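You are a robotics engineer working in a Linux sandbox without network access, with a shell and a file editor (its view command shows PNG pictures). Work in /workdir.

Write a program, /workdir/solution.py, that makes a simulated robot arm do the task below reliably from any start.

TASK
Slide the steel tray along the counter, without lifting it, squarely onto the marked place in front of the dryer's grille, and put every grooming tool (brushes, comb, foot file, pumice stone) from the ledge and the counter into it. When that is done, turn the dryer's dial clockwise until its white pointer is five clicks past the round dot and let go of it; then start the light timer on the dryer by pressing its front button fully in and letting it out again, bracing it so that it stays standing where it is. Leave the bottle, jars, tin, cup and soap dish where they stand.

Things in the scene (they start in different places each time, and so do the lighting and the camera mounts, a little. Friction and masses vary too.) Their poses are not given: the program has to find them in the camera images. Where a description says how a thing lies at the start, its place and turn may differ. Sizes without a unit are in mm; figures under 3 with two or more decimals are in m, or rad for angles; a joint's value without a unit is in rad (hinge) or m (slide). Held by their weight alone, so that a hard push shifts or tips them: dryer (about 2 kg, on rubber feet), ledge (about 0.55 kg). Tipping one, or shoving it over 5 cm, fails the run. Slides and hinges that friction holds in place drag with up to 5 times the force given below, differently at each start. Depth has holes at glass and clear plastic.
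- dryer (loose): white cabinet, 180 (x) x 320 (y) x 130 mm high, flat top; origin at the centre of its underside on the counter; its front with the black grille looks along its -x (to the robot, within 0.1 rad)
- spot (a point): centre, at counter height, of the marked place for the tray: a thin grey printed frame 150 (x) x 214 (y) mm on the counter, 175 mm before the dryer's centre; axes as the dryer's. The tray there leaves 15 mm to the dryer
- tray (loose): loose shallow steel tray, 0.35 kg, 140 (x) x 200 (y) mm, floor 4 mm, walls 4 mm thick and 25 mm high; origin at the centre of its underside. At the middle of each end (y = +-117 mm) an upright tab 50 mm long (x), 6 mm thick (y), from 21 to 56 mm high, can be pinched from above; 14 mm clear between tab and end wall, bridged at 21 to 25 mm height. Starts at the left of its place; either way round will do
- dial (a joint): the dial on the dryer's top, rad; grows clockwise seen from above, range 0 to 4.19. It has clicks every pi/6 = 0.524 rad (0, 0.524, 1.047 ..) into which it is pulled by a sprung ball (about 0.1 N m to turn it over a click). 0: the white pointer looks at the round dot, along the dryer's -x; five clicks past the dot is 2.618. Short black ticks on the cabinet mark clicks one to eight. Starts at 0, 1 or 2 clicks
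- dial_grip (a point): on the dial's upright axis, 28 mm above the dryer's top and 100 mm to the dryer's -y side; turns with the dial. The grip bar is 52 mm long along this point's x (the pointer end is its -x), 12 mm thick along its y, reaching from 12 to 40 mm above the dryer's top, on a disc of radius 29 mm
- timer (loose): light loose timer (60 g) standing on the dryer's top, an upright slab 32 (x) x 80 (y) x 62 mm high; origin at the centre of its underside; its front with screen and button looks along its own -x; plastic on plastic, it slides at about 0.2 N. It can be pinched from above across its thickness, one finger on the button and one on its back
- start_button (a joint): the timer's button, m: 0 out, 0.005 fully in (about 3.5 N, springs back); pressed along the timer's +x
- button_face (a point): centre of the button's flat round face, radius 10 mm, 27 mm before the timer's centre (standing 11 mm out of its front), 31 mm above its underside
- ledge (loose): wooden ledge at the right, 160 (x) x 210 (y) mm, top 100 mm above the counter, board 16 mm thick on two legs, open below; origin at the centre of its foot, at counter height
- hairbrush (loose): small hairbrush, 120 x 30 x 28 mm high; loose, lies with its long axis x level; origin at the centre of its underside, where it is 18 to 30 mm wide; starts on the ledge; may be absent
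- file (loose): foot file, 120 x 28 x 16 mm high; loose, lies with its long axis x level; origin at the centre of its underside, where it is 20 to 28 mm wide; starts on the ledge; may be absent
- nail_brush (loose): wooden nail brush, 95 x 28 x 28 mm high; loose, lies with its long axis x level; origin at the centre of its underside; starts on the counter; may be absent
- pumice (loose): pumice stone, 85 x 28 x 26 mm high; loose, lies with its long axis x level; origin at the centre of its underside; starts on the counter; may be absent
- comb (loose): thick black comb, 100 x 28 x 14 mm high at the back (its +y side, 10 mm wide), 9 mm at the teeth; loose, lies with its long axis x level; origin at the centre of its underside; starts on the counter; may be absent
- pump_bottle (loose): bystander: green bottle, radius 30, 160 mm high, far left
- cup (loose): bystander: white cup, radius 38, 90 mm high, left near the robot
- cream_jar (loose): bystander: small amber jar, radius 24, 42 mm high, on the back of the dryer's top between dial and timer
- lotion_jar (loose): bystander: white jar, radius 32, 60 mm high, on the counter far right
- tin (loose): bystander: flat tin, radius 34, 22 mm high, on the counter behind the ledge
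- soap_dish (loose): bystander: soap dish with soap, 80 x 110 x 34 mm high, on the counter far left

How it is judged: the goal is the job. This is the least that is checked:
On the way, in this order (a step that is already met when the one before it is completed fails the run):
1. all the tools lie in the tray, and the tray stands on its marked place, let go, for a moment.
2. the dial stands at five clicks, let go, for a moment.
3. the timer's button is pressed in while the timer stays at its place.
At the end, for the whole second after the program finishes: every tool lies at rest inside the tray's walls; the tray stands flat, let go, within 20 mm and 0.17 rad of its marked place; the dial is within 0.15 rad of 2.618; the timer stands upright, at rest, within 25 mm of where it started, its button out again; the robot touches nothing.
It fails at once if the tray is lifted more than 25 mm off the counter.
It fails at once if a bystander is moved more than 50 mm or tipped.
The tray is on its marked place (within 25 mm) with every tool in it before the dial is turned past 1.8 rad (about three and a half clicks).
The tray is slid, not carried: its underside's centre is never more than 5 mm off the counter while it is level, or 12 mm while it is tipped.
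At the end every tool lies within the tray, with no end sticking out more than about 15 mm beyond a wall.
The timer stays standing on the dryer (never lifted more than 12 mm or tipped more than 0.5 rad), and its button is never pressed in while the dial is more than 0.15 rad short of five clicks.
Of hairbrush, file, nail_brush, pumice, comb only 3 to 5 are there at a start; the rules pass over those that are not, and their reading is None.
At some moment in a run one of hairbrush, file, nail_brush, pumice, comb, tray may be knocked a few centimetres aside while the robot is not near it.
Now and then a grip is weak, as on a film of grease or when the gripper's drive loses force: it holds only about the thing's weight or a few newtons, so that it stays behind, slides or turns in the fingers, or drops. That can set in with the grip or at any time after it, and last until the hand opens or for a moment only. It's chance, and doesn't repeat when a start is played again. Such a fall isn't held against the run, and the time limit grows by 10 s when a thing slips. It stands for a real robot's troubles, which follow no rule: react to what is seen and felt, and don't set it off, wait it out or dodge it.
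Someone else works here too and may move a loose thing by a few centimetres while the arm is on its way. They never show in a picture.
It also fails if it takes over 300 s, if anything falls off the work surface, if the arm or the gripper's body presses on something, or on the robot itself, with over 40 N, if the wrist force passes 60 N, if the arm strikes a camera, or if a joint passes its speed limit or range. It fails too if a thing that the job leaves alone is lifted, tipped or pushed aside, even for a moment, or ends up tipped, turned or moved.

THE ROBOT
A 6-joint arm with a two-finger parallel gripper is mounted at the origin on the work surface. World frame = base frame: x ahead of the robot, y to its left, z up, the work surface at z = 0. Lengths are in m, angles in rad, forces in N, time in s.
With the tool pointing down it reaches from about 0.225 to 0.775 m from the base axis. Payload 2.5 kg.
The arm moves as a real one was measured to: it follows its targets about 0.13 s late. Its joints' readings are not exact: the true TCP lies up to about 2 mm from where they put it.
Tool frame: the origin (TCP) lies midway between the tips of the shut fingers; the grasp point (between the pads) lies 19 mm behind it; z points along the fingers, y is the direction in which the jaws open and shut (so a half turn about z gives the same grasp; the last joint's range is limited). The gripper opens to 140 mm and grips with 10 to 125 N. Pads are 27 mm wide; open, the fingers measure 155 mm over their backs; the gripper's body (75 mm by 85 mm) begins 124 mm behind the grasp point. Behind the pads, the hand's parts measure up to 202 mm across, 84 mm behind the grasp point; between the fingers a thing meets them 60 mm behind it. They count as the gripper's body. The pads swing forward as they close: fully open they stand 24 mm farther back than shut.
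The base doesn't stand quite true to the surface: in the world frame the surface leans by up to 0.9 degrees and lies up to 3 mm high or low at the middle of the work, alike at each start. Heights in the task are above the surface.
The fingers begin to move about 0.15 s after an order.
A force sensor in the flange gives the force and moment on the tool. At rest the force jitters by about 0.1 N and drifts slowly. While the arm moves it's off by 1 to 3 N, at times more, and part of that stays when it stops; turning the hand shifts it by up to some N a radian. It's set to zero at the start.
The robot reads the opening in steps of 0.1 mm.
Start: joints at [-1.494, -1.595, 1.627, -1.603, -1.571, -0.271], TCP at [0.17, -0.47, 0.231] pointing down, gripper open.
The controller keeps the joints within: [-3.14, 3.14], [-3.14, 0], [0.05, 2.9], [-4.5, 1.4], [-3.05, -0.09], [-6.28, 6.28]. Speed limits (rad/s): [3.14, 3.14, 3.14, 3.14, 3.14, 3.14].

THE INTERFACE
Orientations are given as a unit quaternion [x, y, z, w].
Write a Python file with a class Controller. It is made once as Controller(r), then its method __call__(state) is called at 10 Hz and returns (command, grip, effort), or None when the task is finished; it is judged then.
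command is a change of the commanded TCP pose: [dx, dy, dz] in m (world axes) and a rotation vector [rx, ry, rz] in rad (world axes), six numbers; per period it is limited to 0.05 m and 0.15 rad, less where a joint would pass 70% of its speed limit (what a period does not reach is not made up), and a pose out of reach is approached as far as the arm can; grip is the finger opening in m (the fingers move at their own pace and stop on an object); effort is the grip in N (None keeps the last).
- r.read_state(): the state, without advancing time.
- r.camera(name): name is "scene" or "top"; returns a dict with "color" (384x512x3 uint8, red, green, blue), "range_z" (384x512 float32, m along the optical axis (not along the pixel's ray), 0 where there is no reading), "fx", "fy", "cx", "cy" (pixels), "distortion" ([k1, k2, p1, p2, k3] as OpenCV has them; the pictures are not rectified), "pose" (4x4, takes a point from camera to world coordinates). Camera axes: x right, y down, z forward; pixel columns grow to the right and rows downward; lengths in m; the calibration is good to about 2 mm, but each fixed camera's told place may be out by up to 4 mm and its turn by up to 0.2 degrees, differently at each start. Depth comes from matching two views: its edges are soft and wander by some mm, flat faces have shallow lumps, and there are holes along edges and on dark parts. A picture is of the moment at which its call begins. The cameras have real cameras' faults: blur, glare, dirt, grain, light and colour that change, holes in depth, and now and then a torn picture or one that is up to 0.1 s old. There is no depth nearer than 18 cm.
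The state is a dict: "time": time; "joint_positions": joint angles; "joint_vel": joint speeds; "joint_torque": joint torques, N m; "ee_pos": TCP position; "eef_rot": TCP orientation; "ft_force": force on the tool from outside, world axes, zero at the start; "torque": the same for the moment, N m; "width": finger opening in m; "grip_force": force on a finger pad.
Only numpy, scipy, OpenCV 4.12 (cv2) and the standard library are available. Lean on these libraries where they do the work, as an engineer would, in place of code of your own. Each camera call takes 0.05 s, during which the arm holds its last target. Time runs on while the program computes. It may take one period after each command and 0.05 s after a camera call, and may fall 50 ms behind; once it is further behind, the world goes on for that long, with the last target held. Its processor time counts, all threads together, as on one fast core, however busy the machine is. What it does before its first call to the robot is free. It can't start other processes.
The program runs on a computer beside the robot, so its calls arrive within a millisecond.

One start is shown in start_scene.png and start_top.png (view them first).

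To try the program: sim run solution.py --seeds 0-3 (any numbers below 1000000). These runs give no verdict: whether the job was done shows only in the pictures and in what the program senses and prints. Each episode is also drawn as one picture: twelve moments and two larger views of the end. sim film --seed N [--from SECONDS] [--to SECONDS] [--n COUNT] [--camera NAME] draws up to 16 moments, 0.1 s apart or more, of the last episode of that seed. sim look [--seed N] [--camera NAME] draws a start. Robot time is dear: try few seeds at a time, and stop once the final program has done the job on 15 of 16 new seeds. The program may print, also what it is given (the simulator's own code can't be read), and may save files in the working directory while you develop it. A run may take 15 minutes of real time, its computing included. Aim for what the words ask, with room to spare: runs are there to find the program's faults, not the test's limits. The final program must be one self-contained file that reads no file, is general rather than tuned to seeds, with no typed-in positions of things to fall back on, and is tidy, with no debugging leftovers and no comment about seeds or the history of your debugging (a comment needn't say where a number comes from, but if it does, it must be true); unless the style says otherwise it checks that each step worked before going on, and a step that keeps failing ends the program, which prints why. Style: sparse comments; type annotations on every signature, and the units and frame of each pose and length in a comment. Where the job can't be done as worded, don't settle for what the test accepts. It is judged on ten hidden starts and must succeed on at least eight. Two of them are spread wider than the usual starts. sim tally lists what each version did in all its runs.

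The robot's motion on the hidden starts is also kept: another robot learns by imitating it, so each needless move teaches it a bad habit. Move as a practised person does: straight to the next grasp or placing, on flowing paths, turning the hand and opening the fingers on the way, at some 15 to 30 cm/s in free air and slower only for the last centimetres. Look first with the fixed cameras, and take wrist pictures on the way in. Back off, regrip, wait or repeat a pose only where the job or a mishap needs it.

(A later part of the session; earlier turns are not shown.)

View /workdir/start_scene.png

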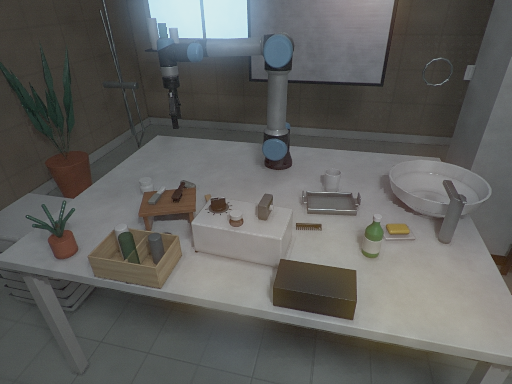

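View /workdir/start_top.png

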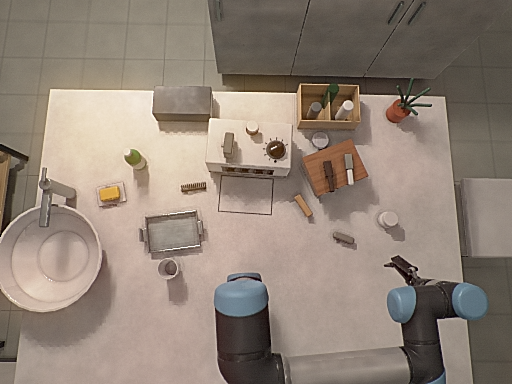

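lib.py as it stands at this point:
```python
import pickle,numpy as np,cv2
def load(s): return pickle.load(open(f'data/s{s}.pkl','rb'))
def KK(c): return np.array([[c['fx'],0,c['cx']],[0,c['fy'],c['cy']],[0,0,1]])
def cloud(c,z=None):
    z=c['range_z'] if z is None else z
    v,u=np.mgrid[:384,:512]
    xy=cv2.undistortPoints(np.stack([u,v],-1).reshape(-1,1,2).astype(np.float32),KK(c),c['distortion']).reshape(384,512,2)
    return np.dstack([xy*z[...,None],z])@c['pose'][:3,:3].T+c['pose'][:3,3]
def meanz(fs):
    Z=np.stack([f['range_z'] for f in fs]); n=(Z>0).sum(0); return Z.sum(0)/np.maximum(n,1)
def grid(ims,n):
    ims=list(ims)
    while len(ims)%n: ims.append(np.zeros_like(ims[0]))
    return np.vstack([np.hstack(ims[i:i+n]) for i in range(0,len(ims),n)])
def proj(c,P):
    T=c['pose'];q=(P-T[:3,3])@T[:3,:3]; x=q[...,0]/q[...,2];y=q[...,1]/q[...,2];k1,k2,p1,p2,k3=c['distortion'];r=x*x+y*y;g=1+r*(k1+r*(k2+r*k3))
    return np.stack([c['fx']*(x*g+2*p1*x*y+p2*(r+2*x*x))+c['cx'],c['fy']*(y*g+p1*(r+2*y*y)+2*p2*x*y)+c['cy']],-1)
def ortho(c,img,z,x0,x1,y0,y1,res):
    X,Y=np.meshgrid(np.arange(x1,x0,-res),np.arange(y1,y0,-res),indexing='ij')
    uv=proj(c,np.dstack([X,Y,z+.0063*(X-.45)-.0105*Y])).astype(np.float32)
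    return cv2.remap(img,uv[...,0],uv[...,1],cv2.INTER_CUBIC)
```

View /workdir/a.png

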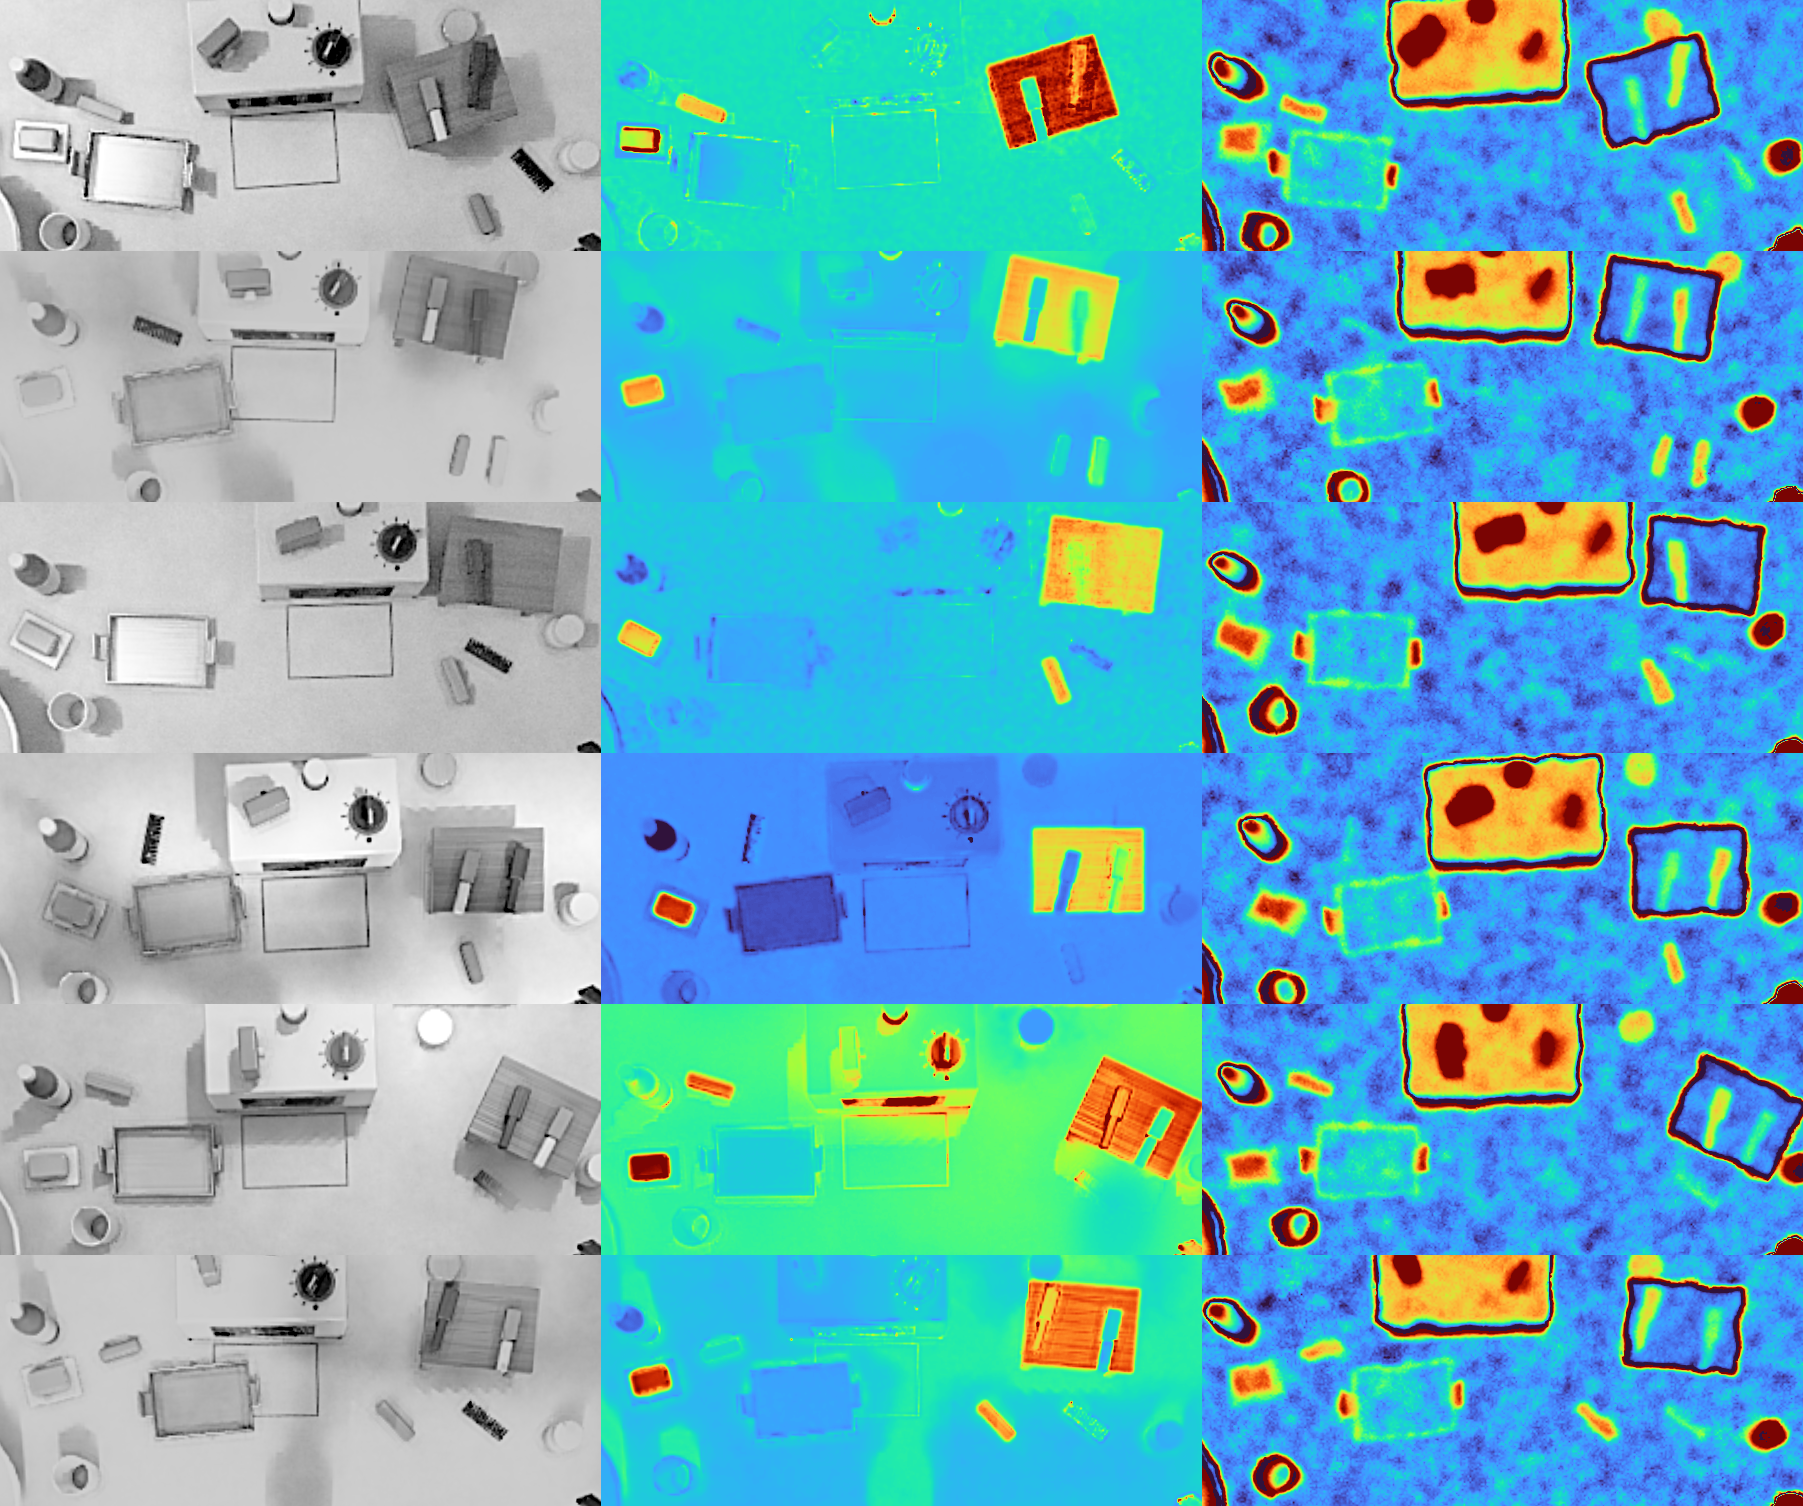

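```bash
cd /workdir; cat > p_find.py <<'E'


# ---------------------------------------------------------------- finding things

@dataclass(frozen=True)
class Block:
    """An upright box in a thing's own frame, m, and how its top looks beside the bare counter."""
    centre: tuple[float, float]
    half: tuple[float, float]
    top: float
    light: float = 0.0
    warm: float = 0.0

    def distance(self, points: Array) -> Array:
        return box_distance(points, np.append(self.centre, 0.0), self.half)


@dataclass(frozen=True)
class Kind:
    name: str
    blocks: tuple[Block, ...]
    relief: float  # how high the soft depth shows it, m
    on_ledge: bool = False
    grip_x: float = 0.0  # where to hold it, m along its own x

    @property
    def height(self) -> float:
        return max(block.top for block in self.blocks)

    @property
    def half(self) -> tuple[float, float]:
        return sum(block.half[0] for block in self.blocks), max(block.half[1] for block in self.blocks)


KINDS = (
    Kind("hairbrush", (Block((0.028, 0), (0.032, 0.015), 0.028, -0.95, 0.42),
                       Block((-0.032, 0), (0.028, 0.009), 0.028, -0.95, 0.42)), 0.018, True, 0.012),
    Kind("file", (Block((0.028, 0), (0.032, 0.014), 0.016, -0.45, 0.0),
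                  Block((-0.032, 0), (0.028, 0.010), 0.016, 0.05, 0.02)), 0.011, True, 0.008),
    Kind("nail_brush", (Block((0, 0), (0.0475, 0.014), 0.028, -0.2, 0.45),), 0.02),
    Kind("pumice", (Block((0, 0), (0.0425, 0.014), 0.026, -0.4, 0.05),), 0.019),
    Kind("comb", (Block((0, 0), (0.05, 0.014), 0.014, -1.1, 0.0),), 0.005),
)


def soft(x: Array, width: float) -> Array:
    """A step from 0 to 1 about x = 0, `width` wide."""
    return np.clip(0.5 + x / width, 0, 1).astype(np.float32)


def share(weights: Array) -> Array:
    return (weights / max(weights.sum(), 1e-6)).astype(np.float32)


def vertex(before: float, peak: float, after: float) -> float:
    bend = before - 2 * peak + after
    return 0.5 * (before - after) / bend if bend < 0 else 0.0


def sweep(evidence: Array, stencil: Callable[[Array], Array], radius: float, step: float,
          yaws: Iterable[float]) -> tuple[Array, float]:
    """Best flat pose, in the patch's frame, of a stencil (radius in m) over a patch of evidence."""
    cells = lattice((radius, radius), step)
    best, best_score = np.zeros(3), -np.inf
    for yaw in yaws:
        scores = cv2.matchTemplate(evidence, stencil(cells @ turn(yaw)), cv2.TM_CCORR)
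        _, score, _, place = cv2.minMaxLoc(scores)
        if score > best_score:
            middle = (np.array(scores.shape[::-1]) - 1) / 2
            best, best_score = np.append((place - middle) * step, yaw), score
    return best, best_score


FINE = 0.002  # cell size for refining, m


def refine(view: View, guess: Array, z: float, evidence: Callable[[Array], Array], stencil: Array,
           reach: float, swing: float) -> tuple[Array, float]:
    """Best flat pose for a stencil on the plane z (m), within `reach` (m) and `swing` of the guess."""
    half = (np.array(stencil.shape[1::-1]) // 2) * FINE + reach
    yaws = np.linspace(-swing, swing, 7 if swing else 1)
    found = []
    for yaw in yaws:
        pose = compose(guess, (0, 0, yaw))
        scores = cv2.matchTemplate(evidence(view.patch(pose, z, half, FINE)), stencil, cv2.TM_CCORR)
        _, score, _, (col, row) = cv2.minMaxLoc(scores)
        cell = np.array([col, row]) - (np.array(scores.shape[::-1]) - 1) / 2
        if 0 < col < scores.shape[1] - 1 and 0 < row < scores.shape[0] - 1:
            cell += vertex(*scores[row, col - 1:col + 2]), vertex(*scores[row - 1:row + 2, col])
        found.append((score, compose(pose, (*cell * FINE, 0))))
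    best = int(np.argmax([score for score, _ in found]))
    score, pose = found[best]
    if 0 < best < len(yaws) - 1:
        pose[2] += vertex(*(score for score, _ in found[best - 1:best + 2])) * (yaws[1] - yaws[0])
    return pose, score


def edges(patch: Array) -> Array:
    """Strength of the edges that cross the patch's x and of those that cross its y."""
    colour = np.ascontiguousarray(patch[..., :2])
    seen = cv2.erode(np.ascontiguousarray(patch[..., SEEN]), np.ones((3, 3)))
    strengths = []
    for dx, dy, along in ((1, 0, (1, 5)), (0, 1, (5, 1))):
        slope = cv2.blur(cv2.Sobel(colour, cv2.CV_32F, dx, dy, ksize=1), along)
        strength = np.log1p(np.hypot(slope[..., 0], 1.5 * slope[..., 1]) / 0.06)
        strengths.append(strength * seen + 0.4 * (1 - seen))
    return cv2.merge(strengths)


def outline(cells: Array, blocks: Iterable[Block], blur: float = 0.0015) -> Array:
    """Stencil for `edges` along the outline of blocks; `blur` is the line's half width, m."""
    distance = np.min([block.distance(cells) for block in blocks], axis=0)
    slope_y, slope_x = np.abs(np.gradient(distance))
    line = np.exp(-0.5 * (distance / blur) ** 2)
    return share(np.dstack([line * (slope_x > slope_y), line * (slope_y > slope_x)]))


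def find_top(view: View, half: tuple[float, float], z: float, yaws: Iterable[float]) -> Optional[Array]:
    """Rough flat pose of a level rectangle with this half size (m) at height z (m)."""
    step, radius = 0.008, float(np.hypot(*half)) + 0.02
    patch = view.patch(WORK_CENTRE, z, np.add(WORK_HALF, radius), step)
    level = (np.abs(patch[..., HEIGHT] - z - 0.005) < 0.018).astype(np.float32)

    def stencil(cells: Array) -> Array:
        distance = box_distance(cells, np.zeros(3), half)
        return share(soft(-distance, step)) - 0.5 * share(soft(0.008 - np.abs(distance - 0.012), step))

    pose, score = sweep(level, stencil, radius, step, yaws)
    return compose(WORK_CENTRE, pose) if score > 0.5 else None


def fit_top(view: View, guess: Array, half: tuple[float, float], z: float, reach: float) -> Array:
    """Flat pose of a level rectangle at height z (m) from its edges, within `reach` (m) of the guess."""
    stencil = outline(lattice(np.add(half, 0.006), FINE), [Block((0, 0), half, z)])
    return refine(view, guess, z, edges, stencil, reach, 0.09)[0]


def dark_marks(patch: Array) -> Array:
    light = np.ascontiguousarray(patch[..., LIGHT])
    return np.minimum(cv2.morphologyEx(light, cv2.MORPH_BLACKHAT, np.ones((5, 5))), 0.4) * patch[..., SEEN]


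def find_spot(view: View, dryer: Array, tray: Array) -> Array:
    """Flat pose of the printed frame, from the part of it that the tray leaves bare."""
    guess = compose(dryer, (-SPOT_AHEAD, 0, 0))
    cells = lattice(np.add(SPOT_HALF, 0.006), FINE)
    line = np.exp(-0.5 * (box_distance(cells, np.zeros(3), SPOT_HALF) / 0.0015) ** 2)
    bare = box_distance(cells, relative(guess, tray), TRAY_HALF) > 0.025
    return refine(view, guess, 0.0, dark_marks, share(line * bare), 0.012, 0.045)[0]


TABS = tuple(Block((0, side * TAB_Y), TAB_HALF, TAB_TOP) for side in (-1, 1))


def find_tray(view: View, guess: Array, reach: tuple[float, float], swing: float) -> Optional[Array]:
    """Flat pose of the tray, within `reach` (m, along the guess's axes) and `swing` of the guess."""
    step, radius, z = 0.004, 0.15, 0.02
    patch = view.patch(guess, z, np.add(reach, radius), step)
    height = patch[..., HEIGHT]
    clear = cv2.erode(((height < 0.07) & (patch[..., SEEN] > 0.5)).astype(np.float32), np.ones((5, 5)))
    ridge = cv2.morphologyEx(cv2.GaussianBlur(height * clear, (0, 0), 0.8), cv2.MORPH_TOPHAT, np.ones((9, 9)))
    light = cv2.GaussianBlur(patch[..., LIGHT], (0, 0), 0.6)
    busy = np.log1p(np.hypot(*np.gradient(light)) / 0.04)
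    evidence = cv2.merge([np.minimum(ridge / 0.01, 1) * clear, np.minimum(ridge / 0.025, 1) * clear, busy * clear])

    def stencil(cells: Array) -> Array:
        distance = box_distance(cells, np.zeros(3), TRAY_HALF) + 0.002
        tabs = np.min([tab.distance(cells) for tab in TABS], axis=0)
        rim = share(soft(0.004 - np.abs(distance), step))
        around = share(soft(0.004 - np.abs(distance - 0.018), step) * (tabs > 0.02))
        return cv2.merge([rim - around, 0.4 * (share(soft(0.003 - tabs, step)) - around), 0.5 * (rim - around)])

    pose, score = sweep(evidence, stencil, radius, step, np.linspace(-swing, swing, 2 * int(swing / 0.07) + 3))
    find_tray.score = score
    if score < 0.3:
        return None
    walls = Block((0, 0), tuple(np.subtract(TRAY_HALF, TRAY_WALL / 2)), TRAY_RIM)
    lines = outline(lattice(np.add(TRAY_HALF, 0.01), FINE), [walls], 0.003)
    return refine(view, compose(guess, pose), 0.018, edges, lines, 0.008, 0.06)[0]


def counter_look(view: View) -> Array:
    """Brightness and warmth that the bare counter has, or would have, at each pixel."""
    small = view.image[::8, ::8]
    bare = ((np.abs(small[..., HEIGHT]) < 0.006) & (small[..., SEEN] > 0.5)).astype(np.float32)
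    for _ in range(2):
        look = cv2.GaussianBlur(small[..., :2] * bare[..., None], (0, 0), 2.5, borderType=cv2.BORDER_REPLICATE)
        look /= np.maximum(cv2.GaussianBlur(bare, (0, 0), 2.5, borderType=cv2.BORDER_REPLICATE), 1e-9)[..., None]
        bare = bare * (0.05 + soft(small[..., LIGHT] - look[..., LIGHT] + 0.08, 0.1))
    return cv2.resize(look, view.image.shape[1::-1])


def tool_evidence(kind: Kind, floor: float, patch: Array) -> Array:
    """How much each cell looks like each block of a tool lying on a surface at height `floor` (m)."""
    height = patch[..., HEIGHT] - floor
    hidden = cv2.dilate(((height > 0.055) | (patch[..., SEEN] < 0.5)).astype(np.float32), np.ones((3, 3)))
    raised = soft(height - 0.45 * kind.relief + 0.004 * (kind.relief < 0.01), 0.009)
    layers = []
    for block in kind.blocks:
        light = (patch[..., LIGHT] - block.light) / (0.25 + 0.25 * abs(block.light))
        warm = (patch[..., WARM] - block.warm) / (0.13 + 0.25 * block.warm)
        layers.append(np.exp(-0.5 * (light ** 2 + warm ** 2)) * raised * (1 - hidden) + 0.15 * hidden)
    return np.dstack(layers).astype(np.float32)


def tool_stencil(kind: Kind, cells: Array) -> Array:
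    distances = [block.distance(cells) for block in kind.blocks]
    around = share(soft(0.005 - np.abs(np.min(distances, axis=0) - 0.011), 0.004))
    return np.dstack([share(soft(-distance - 0.001, 0.004)) - 0.8 * around for distance in distances]) / len(distances)


def find_tool(view: View, kind: Kind, area: Array, reach: tuple[float, float], floor: float,
              allowed: Callable[[Array], Array]) -> tuple[Array, float]:
    """Likeliest flat pose and score of a tool lying at height `floor` (m), within `reach` (m) of `area`."""
    step, radius, z = 0.004, kind.half[0] + 0.018, floor + kind.height
    half = np.add(reach, radius)
    evidence = tool_evidence(kind, floor, cv2.GaussianBlur(view.patch(area, z, half, step), (0, 0), 0.7))
    evidence *= allowed(lattice(half, step) @ turn(area[2]).T + area[:2])[..., None]
    yaws = np.arange(0, np.pi * len(kind.blocks), np.pi / 16)
    pose, score = sweep(evidence, lambda cells: tool_stencil(kind, cells), radius, step, yaws)
    cells = lattice(np.add(kind.half, 0.018), FINE)
    stencil = np.dstack([outline(cells, kind.blocks), 1.5 * tool_stencil(kind, cells)])
    pose, fit = refine(view, compose(area, pose), z, lambda patch: np.dstack([edges(patch), tool_evidence(kind, floor, patch)]),
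                       stencil, 0.008, 0.15)
    return pose, score, fit
E
cat > t1.py <<'E'
from lib import *
import time,sys
exec(open('p_core.py').read()+open('p_find.py').read())
def draw(im,c,pose,b,z,col):
    P=np.array([[*compose(pose,(b.centre[0]+sx*b.half[0],b.centre[1]+sy*b.half[1],0))[:2],z] for sx,sy in((1,1),(1,-1),(-1,-1),(-1,1))])
    cv2.polylines(im,[((c.project(P)[0]+.5)*3*16-8).astype(np.int32)],True,col,1,cv2.LINE_AA,4)
o=[];res={}
for s in range(24):
    d=load(s); t=time.process_time(); c=Camera(d['top']); v=View(c,d['top'],[]); T=[time.process_time()-t]
    v.image[...,:2]-=counter_look(v)
    im=cv2.resize(np.mean([f['color'] for f in d['top']],0).astype(np.uint8)[...,::-1],None,fx=3,fy=3,interpolation=cv2.INTER_CUBIC)
    dr=find_top(v,DRYER_HALF,DRYER_TOP,np.linspace(-.24,.24,9)); dr=fit_top(v,dr,DRYER_HALF,DRYER_TOP,.012)
    le=find_top(v,LEDGE_HALF,LEDGE_TOP,np.linspace(-.8,.8,17)); le=fit_top(v,le,LEDGE_HALF,LEDGE_TOP,.012);T+=[time.process_time()-t]
    tr=find_tray(v,compose(dr,(-.2,.25,0)),(.14,.26),.45);T+=[time.process_time()-t]
    sp=find_spot(v,dr,tr)
    print(s,'spot',(relative(dr,sp)*1000).round(0),'dryer',dr.round(2),'tray',relative(sp,tr).round(3),round(find_tray.score,2))
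    draw(im,c,dr,Block((0,0),DRYER_HALF,0),.13,(0,255,0));draw(im,c,le,Block((0,0),LEDGE_HALF,0),.1,(0,255,0));draw(im,c,tr,Block((0,0),TRAY_HALF,0),.025,(0,255,0));draw(im,c,sp,Block((0,0),SPOT_HALF,0),0,(255,255,0))
    res[s]=dict(dr=dr,le=le,tr=tr,sp=sp)
    for k in KINDS:
        if k.on_ledge: p,sc,fit=find_tool(v,k,le,LEDGE_HALF,.1,lambda P:box_distance(P,le,LEDGE_HALF)<.05)
        else: p,sc,fit=find_tool(v,k,WORK_CENTRE,WORK_HALF,0,lambda P:box_distance(P,tr,TRAY_HALF)>0)
        fl=.1*k.on_ledge
        st=[v.patch(compose(p,(*b.centre,0)),fl+b.top,np.array(b.half)-.004,.002).mean((0,1))[:3]-[0,0,fl] for b in k.blocks]
        print('   ',k.name,round(sc,2),round(fit,2),p.round(2),*[x.round(3) for x in st])
        res[s][k.name]=(p,sc,fit)
        if sc>.25:
            for b in k.blocks: draw(im,c,p,b,fl+b.top,(0,0,255))
            cv2.putText(im,k.name[0]+'%.2f'%sc,tuple((c.project([*p[:2],fl])[0][0]*3+[12,0]).astype(int).tolist()),0,.5,(255,0,0),1)
    T+=[time.process_time()-t]
    o.append(im[300:830,270:1270])
print(T)
pickle.dump(res,open('data/res.pkl','wb'))
for i in range(4): cv2.imwrite(f'a{i}.png',grid(o[i*6:i*6+6],2))
E
python3 t1.py > log.txt; grep spot log.txt; tail -1 log.txt; for k in hairbrush file nail pumice comb; do awk -v k=$k '/spot/{s=$1} $1~k{print s,$0}' log.txt | sort -k3 -n; done
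```

View /workdir/a1.png

```text
0 spot [-169.    1.   -5.] dryer [ 0.68 -0.03 -0.1 ] tray [-0.071  0.312  0.022] 1.0
1 spot [-167.   -1.  -11.] dryer [ 0.65 -0.06 -0.01] tray [-0.094  0.243  0.109] 1.14
2 spot [-167.   -5.   13.] dryer [0.62 0.05 0.06] tray [-0.026  0.298 -0.167] 1.23
3 spot [-177.   -2.    6.] dryer [ 0.68 -0.03 -0.04] tray [-0.038  0.197 -0.046] 1.16
4 spot [-167.   -3.   15.] dryer [ 0.67  0.03 -0.1 ] tray [-0.059  0.206  0.045] 1.04
5 spot [-168.   -4.   -5.] dryer [0.6  0.04 0.04] tray [-0.037  0.293 -0.118] 1.12
6 spot [-167.   -6.   34.] dryer [ 0.67  0.07 -0.03] tray [-0.035  0.219  0.017] 1.14
7 spot [-168.   -3.   29.] dryer [ 0.65  0.06 -0.06] tray [-0.038  0.14  -0.03 ] 1.37
8 spot [-168.    3.    4.] dryer [ 0.62  0.01 -0.04] tray [-0.054  0.307 -0.077] 1.01
9 spot [-169.   -1.   12.] dryer [ 0.67 -0.01  0.  ] tray [-0.018  0.187 -0.085] 1.18
10 spot [-168.   -3.  -12.] dryer [0.64 0.04 0.02] tray [-0.032  0.246  0.074] 1.06
11 spot [-167.    0.   23.] dryer [ 0.65  0.03 -0.05] tray [-0.046  0.206  0.183] 0.97
12 spot [-169.    2.   15.] dryer [ 0.66  0.04 -0.09] tray [-0.073  0.131  0.137] 1.15
13 spot [-169.   -0.  -15.] dryer [ 0.65 -0.07  0.04] tray [-0.015  0.366 -0.072] 1.29
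14 spot [-167.    6.  -31.] dryer [ 0.66 -0.05  0.01] tray [-0.046  0.235 -0.01 ] 1.04
15 spot [-167.    2.    2.] dryer [ 0.67 -0.01 -0.05] tray [-0.034  0.241  0.071] 1.12
16 spot [-167.    6.   -1.] dryer [ 0.62  0.06 -0.07] tray [-0.036  0.178  0.198] 1.22
17 spot [-167.   -0.  -13.] dryer [ 0.65 -0.06  0.  ] tray [-0.044  0.261  0.02 ] 1.34
18 spot [-169.   -4.   21.] dryer [ 0.67  0.08 -0.  ] tray [-0.039  0.125  0.069] 1.17
19 spot [-167.    3.  -22.] dryer [ 0.67 -0.04 -0.06] tray [-0.15   0.403  0.126] 1.22
20 spot [-169.    0.    0.] dryer [ 0.6  -0.02  0.05] tray [0.007 0.257 0.08 ] 0.99
21 spot [-168.   -4.   16.] dryer [0.64 0.07 0.03] tray [-0.095  0.333  0.03 ] 1.2
22 spot [-177.   -3.   17.] dryer [0.67 0.02 0.02] tray [-0.013  0.299 -0.126] 1.26
23 spot [-167.    2.   13.] dryer [0.63 0.01 0.02] tray [-0.016  0.261 -0.024] 1.12
[0.03349922599999999, 0.09002931699999905, 0.17331905599999864, 0.3792147779999997]
15     hairbrush 0.11 1.52 [ 0.56 -0.29  3.52] [-0.119  0.073  0.008] [-0.303  0.001  0.014]
9     hairbrush 0.14 1.66 [ 0.53 -0.3   0.48] [-0.087  0.015  0.01 ] [-0.244  0.017  0.015]
8     hairbrush 0.19 1.59 [ 0.55 -0.35  3.25] [-0.156  0.097  0.012] [-0.311  0.053  0.016]
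11     hairbrush 0.33 1.58 [ 0.58 -0.33 -0.08] [-0.708  0.085  0.025] [-0.739  0.067  0.023]
13     hairbrush 0.63 2.14 [ 0.58 -0.32  0.14] [-0.696  0.24   0.023] [-0.738  0.24   0.023]
14     hairbrush 0.63 2.52 [ 0.58 -0.37  0.19] [-0.623  0.172  0.026] [-0.831  0.259  0.024]
12     hairbrush 0.69 2.58 [ 0.58 -0.31  3.49] [-0.747  0.264  0.023] [-0.752  0.262  0.021]
19     hairbrush 0.69 2.34 [ 0.57 -0.31 -0.35] [-0.725  0.255  0.024] [-0.743  0.265  0.017]
20     hairbrush 0.71 2.74 [ 0.48 -0.4   6.06] [-0.993  0.285  0.024] [-1.11   0.237  0.021]
4     hairbrush 0.77 2.53 [ 0.61 -0.24  0.74] [-0.662  0.312  0.023] [-0.71   0.315  0.022]
1     hairbrush 0.78 2.63 [ 0.49 -0.45  3.89] [-0.917  0.256  0.022] [-0.921  0.248  0.022]
23     hairbrush 0.79 3.0 [ 0.5  -0.39 -0.33] [-0.777  0.334  0.023] [-0.808  0.329  0.023]
0     hairbrush 0.81 2.82 [ 0.55 -0.33  0.26] [-0.897  0.347  0.022] [-0.951  0.389  0.021]
18     hairbrush 0.81 2.83 [ 0.6  -0.26  6.01] [-0.729  0.328  0.023] [-0.786  0.312  0.023]
7     hairbrush 0.82 2.92 [ 0.53 -0.29  0.44] [-0.939  0.445  0.022] [-0.971  0.465  0.02 ]
3     hairbrush 0.83 2.44 [ 0.54 -0.44  2.81] [-0.723  0.347  0.024] [-0.718  0.347  0.022]
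16     hairbrush 0.85 2.74 [ 0.53 -0.23  2.69] [-0.736  0.326  0.023] [-0.784  0.315  0.022]
17     hairbrush 0.86 2.62 [ 0.55 -0.41  0.25] [-0.848  0.418  0.024] [-0.835  0.406  0.021]
21     hairbrush 0.86 2.95 [ 0.53 -0.28  2.48] [-0.937  0.396  0.023] [-0.959  0.423  0.022]
22     hairbrush 0.86 2.87 [ 0.61 -0.35  6.53] [-0.929  0.349  0.023] [-0.91   0.336  0.021]
6     hairbrush 0.86 2.68 [ 0.57 -0.34  3.55] [-0.821  0.332  0.023] [-0.829  0.363  0.022]
10     hairbrush 0.89 2.96 [ 0.56 -0.37  2.85] [-0.898  0.333  0.023] [-0.94   0.333  0.022]
5     hairbrush 0.89 2.7 [ 0.53 -0.38  2.79] [-0.942  0.344  0.025] [-0.992  0.36   0.023]
2     hairbrush 0.9 2.87 [ 0.57 -0.32  6.15] [-0.925  0.421  0.023] [-0.895  0.387  0.025]
1     file 0.03 1.57 [ 0.49 -0.45  3.9 ] [-0.91   0.247  0.023] [-0.896  0.25   0.021]
4     file 0.03 1.47 [ 0.61 -0.25  0.72] [-0.65   0.297  0.024] [-0.739  0.34   0.022]
17     file 0.13 0.86 [ 0.6  -0.24  5.27] [-0.509  0.432 -0.007] [-0.326  0.041 -0.012]
13     file 0.15 0.99 [ 0.6  -0.27  5.19] [-0.49   0.32  -0.012] [-0.341  0.01  -0.023]
18     file 0.57 2.99 [ 0.56 -0.38  6.08] [-0.193 -0.05   0.015] [ 0.106 -0.08   0.008]
23     file 0.62 3.1 [ 0.47 -0.47 -0.49] [-0.279 -0.036  0.011] [ 0.189 -0.042  0.009]
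6     file 0.64 3.36 [ 0.53 -0.43  5.71] [-0.232  0.047  0.013] [ 0.135 -0.006  0.01 ]
12     file 0.65 3.24 [ 0.57 -0.4   6.3 ] [-0.225  0.043  0.013] [ 0.122 -0.06   0.011]
16     file 0.65 3.26 [ 0.5  -0.33  0.14] [-0.216  0.027  0.013] [ 0.167 -0.08   0.013]
19     file 0.65 3.02 [ 0.56 -0.39 -0.01] [-0.375 -0.009  0.014] [ 0.163 -0.061  0.011]
22     file 0.67 3.35 [ 0.58 -0.27  6.39] [-0.361 -0.001  0.011] [ 0.198 -0.049  0.01 ]
3     file 0.67 3.29 [ 0.53 -0.35 -0.07] [-0.214  0.002  0.015] [ 0.27  -0.032  0.014]
15     file 0.68 3.08 [ 0.56 -0.29  0.28] [-0.319  0.002  0.014] [ 0.2   -0.039  0.01 ]
0     file 0.69 3.3 [ 0.57 -0.42  0.48] [-0.257 -0.001  0.013] [ 0.273 -0.041  0.013]
14     file 0.69 3.21 [ 0.56 -0.44  6.1 ] [-0.323  0.049  0.013] [ 0.121 -0.023  0.013]
7     file 0.69 3.42 [ 0.53 -0.37 -0.13] [-0.355  0.013  0.011] [ 0.175 -0.045  0.012]
9     file 0.69 3.21 [ 0.53 -0.31  3.68] [-0.26   0.025  0.015] [ 0.101 -0.101  0.012]
2     file 0.7 3.46 [ 0.51 -0.25  0.25] [-0.306  0.028  0.014] [ 0.198 -0.015  0.012]
21     file 0.7 3.22 [ 0.52 -0.19 -0.04] [-0.33   0.025  0.013] [ 0.072 -0.073  0.013]
20     file 0.71 3.2 [ 0.48 -0.31  6.04] [-0.468 -0.019  0.015] [-0.035 -0.045  0.012]
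10     file 0.72 3.22 [ 0.51 -0.28  0.39] [-0.37  -0.02   0.013] [ 0.167 -0.048  0.01 ]
5     file 0.72 3.31 [ 0.5  -0.3   6.51] [-0.359  0.023  0.012] [ 0.143 -0.006  0.013]
8     file 0.72 3.15 [ 0.55 -0.35  6.32] [-0.273  0.014  0.015] [ 0.187 -0.02   0.015]
11     file 0.8 3.18 [ 0.61 -0.25 -0.21] [-0.328 -0.009  0.013] [ 0.058 -0.024  0.014]
20     nail_brush 0.39 1.78 [0.42 0.45 1.14] [-0.385  0.552  0.028]
5     nail_brush 0.57 1.97 [0.45 0.51 2.28] [-0.154  0.458  0.029]
9     nail_brush 0.61 2.3 [ 0.44 -0.34  0.38] [-0.293  0.46   0.035]
11     nail_brush 0.63 1.71 [0.47 0.52 1.39] [-0.123  0.416  0.027]
16     nail_brush 0.66 2.7 [0.63 0.31 0.38] [-0.362  0.363  0.022]
15     nail_brush 0.74 2.93 [ 0.34 -0.3   1.38] [-0.318  0.363  0.024]
22     nail_brush 0.74 2.64 [ 0.4  -0.46  0.64] [-0.139  0.317  0.023]
12     nail_brush 0.75 2.84 [ 0.34 -0.33  2.13] [-0.175  0.326  0.023]
14     nail_brush 0.75 2.86 [ 0.42 -0.24 -0.08] [-0.165  0.326  0.026]
0     nail_brush 0.76 2.86 [0.61 0.28 0.21] [-0.114  0.344  0.023]
21     nail_brush 0.77 2.95 [ 0.39 -0.4   0.34] [-0.335  0.401  0.026]
2     nail_brush 0.78 3.02 [0.53 0.4  1.23] [-0.191  0.338  0.024]
7     nail_brush 0.8 3.07 [ 0.4  -0.29  1.3 ] [-0.282  0.424  0.024]
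8     nail_brush 0.8 2.89 [ 0.32 -0.3   0.34] [-0.269  0.379  0.023]
18     nail_brush 0.82 3.03 [ 0.42 -0.19  0.76] [-0.306  0.414  0.023]
4     nail_brush 0.82 2.98 [ 0.33 -0.31  1.92] [-0.193  0.374  0.024]
13     nail_brush 0.83 2.93 [ 0.39 -0.31  0.38] [-0.212  0.385  0.022]
23     nail_brush 0.83 2.91 [0.59 0.38 1.27] [-0.211  0.395  0.024]
6     nail_brush 0.84 3.08 [ 0.38 -0.34  2.45] [-0.278  0.421  0.023]
10     nail_brush 0.86 3.01 [0.54 0.39 2.32] [-0.247  0.45   0.023]
17     nail_brush 0.86 2.92 [ 0.45 -0.44  1.17] [-0.235  0.393  0.024]
19     nail_brush 0.86 3.04 [0.64 0.29 0.23] [-0.253  0.403  0.023]
1     nail_brush 0.87 2.95 [0.56 0.28 1.66] [-0.173  0.401  0.024]
3     nail_brush 0.87 3.04 [ 0.34 -0.29 -0.05] [-0.201  0.423  0.024]
13     pumice 0.5 1.57 [ 0.44  0.18 -0.06] [-0.288 -0.038  0.022]
9     pumice 0.53 1.78 [ 0.46  0.07 -0.01] [-0.286  0.032  0.017]
12     pumice 0.54 1.5 [ 0.47 -0.48  0.21] [-0.318  0.033  0.022]
19     pumice 0.55 1.97 [0.41 0.28 0.05] [-0.39  -0.013  0.02 ]
23     pumice 0.62 1.96 [0.46 0.17 0.04] [-0.426 -0.003  0.019]
20     pumice 0.69 2.67 [ 0.33 -0.34  0.27] [-0.57  -0.017  0.021]
3     pumice 0.72 2.4 [0.53 0.37 2.81] [-0.267  0.093  0.022]
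10     pumice 0.78 2.72 [ 0.39 -0.27  1.92] [-0.573  0.     0.021]
15     pumice 0.81 2.91 [ 0.43 -0.42  1.63] [-0.479  0.036  0.021]
0     pumice 0.82 2.64 [ 0.38 -0.17 -0.07] [-0.306  0.022  0.024]
11     pumice 0.83 2.73 [ 0.34 -0.32  2.9 ] [-0.335  0.076  0.019]
18     pumice 0.83 2.55 [0.56 0.36 1.85] [-0.224  0.044  0.021]
7     pumice 0.84 2.7 [ 0.4  -0.17  2.62] [-0.367  0.034  0.021]
16     pumice 0.85 2.94 [ 0.32 -0.37  1.44] [-0.34   0.06   0.022]
14     pumice 0.86 2.6 [ 0.42 -0.47  0.56] [-0.351  0.046  0.021]
21     pumice 0.86 2.89 [0.58 0.35 0.13] [-0.396  0.056  0.021]
8     pumice 0.86 2.65 [0.6  0.27 0.1 ] [-0.387  0.056  0.019]
5     pumice 0.87 2.51 [0.51 0.39 0.14] [-0.386  0.06   0.023]
6     pumice 0.89 2.73 [0.62 0.31 1.06] [-0.328  0.05   0.022]
1     pumice 0.9 2.97 [ 0.33 -0.35  2.01] [-0.477  0.045  0.019]
17     pumice 0.9 2.69 [ 0.45 -0.24  0.82] [-0.392  0.049  0.022]
22     pumice 0.9 2.79 [ 0.35 -0.36  0.38] [-0.395  0.018  0.02 ]
4     pumice 0.9 2.78 [ 0.44 -0.46  0.85] [-0.441  0.053  0.022]
2     pumice 0.92 2.74 [ 0.32 -0.36  0.38] [-0.408  0.037  0.022]
23     comb 0.31 1.47 [ 0.28  0.41 -0.06] [-0.426  0.009  0.014]
8     comb 0.31 1.41 [0.81 0.2  1.33] [-0.95   0.048  0.014]
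19     comb 0.38 2.76 [ 0.32 -0.3   2.47] [-1.015  0.161  0.008]
4     comb 0.38 1.61 [0.49 0.36 3.03] [-0.508 -0.019  0.016]
1     comb 0.39 2.82 [ 0.35 -0.24 -0.09] [-1.149  0.123  0.002]
7     comb 0.45 2.1 [0.44 0.32 0.15] [-0.658  0.012  0.018]
11     comb 0.51 2.81 [0.59 0.29 1.21] [-0.776 -0.083  0.003]
17     comb 0.53 3.23 [0.61 0.23 0.87] [-1.435  0.116  0.009]
14     comb 0.61 3.31 [0.62 0.3  0.39] [-1.305  0.097  0.01 ]
5     comb 0.62 3.14 [ 0.42 -0.17  2.93] [-1.107  0.097  0.007]
16     comb 0.63 3.27 [ 0.39 -0.3   2.9 ] [-0.902  0.049  0.005]
20     comb 0.64 3.39 [0.58 0.3  2.96] [-1.235 -0.059  0.003]
18     comb 0.65 3.19 [ 0.42 -0.37  0.88] [-1.048  0.071  0.008]
21     comb 0.66 3.22 [ 0.37 -0.28  2.08] [-1.09   0.081  0.007]
3     comb 0.66 3.26 [ 0.35 -0.43  1.92] [-1.218  0.084  0.008]
2     comb 0.67 3.36 [ 0.41 -0.47  0.75] [-1.41   0.016  0.006]
13     comb 0.68 3.32 [ 0.44 -0.38  1.04] [-1.125 -0.079  0.006]
9     comb 0.68 3.35 [ 0.32 -0.29  1.58] [-1.176  0.058  0.007]
15     comb 0.69 3.36 [0.61 0.33 0.21] [-1.166  0.08   0.009]
0     comb 0.72 3.15 [ 0.41 -0.33  0.11] [-1.011  0.025  0.005]
22     comb 0.73 3.45 [0.65 0.29 1.12] [-1.291  0.018  0.01 ]
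12     comb 0.75 3.3 [0.51 0.34 2.77] [-1.261  0.017  0.008]
6     comb 0.75 3.34 [ 0.4  -0.26  2.64] [-1.229  0.014  0.007]
10     comb 0.81 3.58 [ 0.38 -0.44  1.57] [-1.232  0.007  0.006]
```

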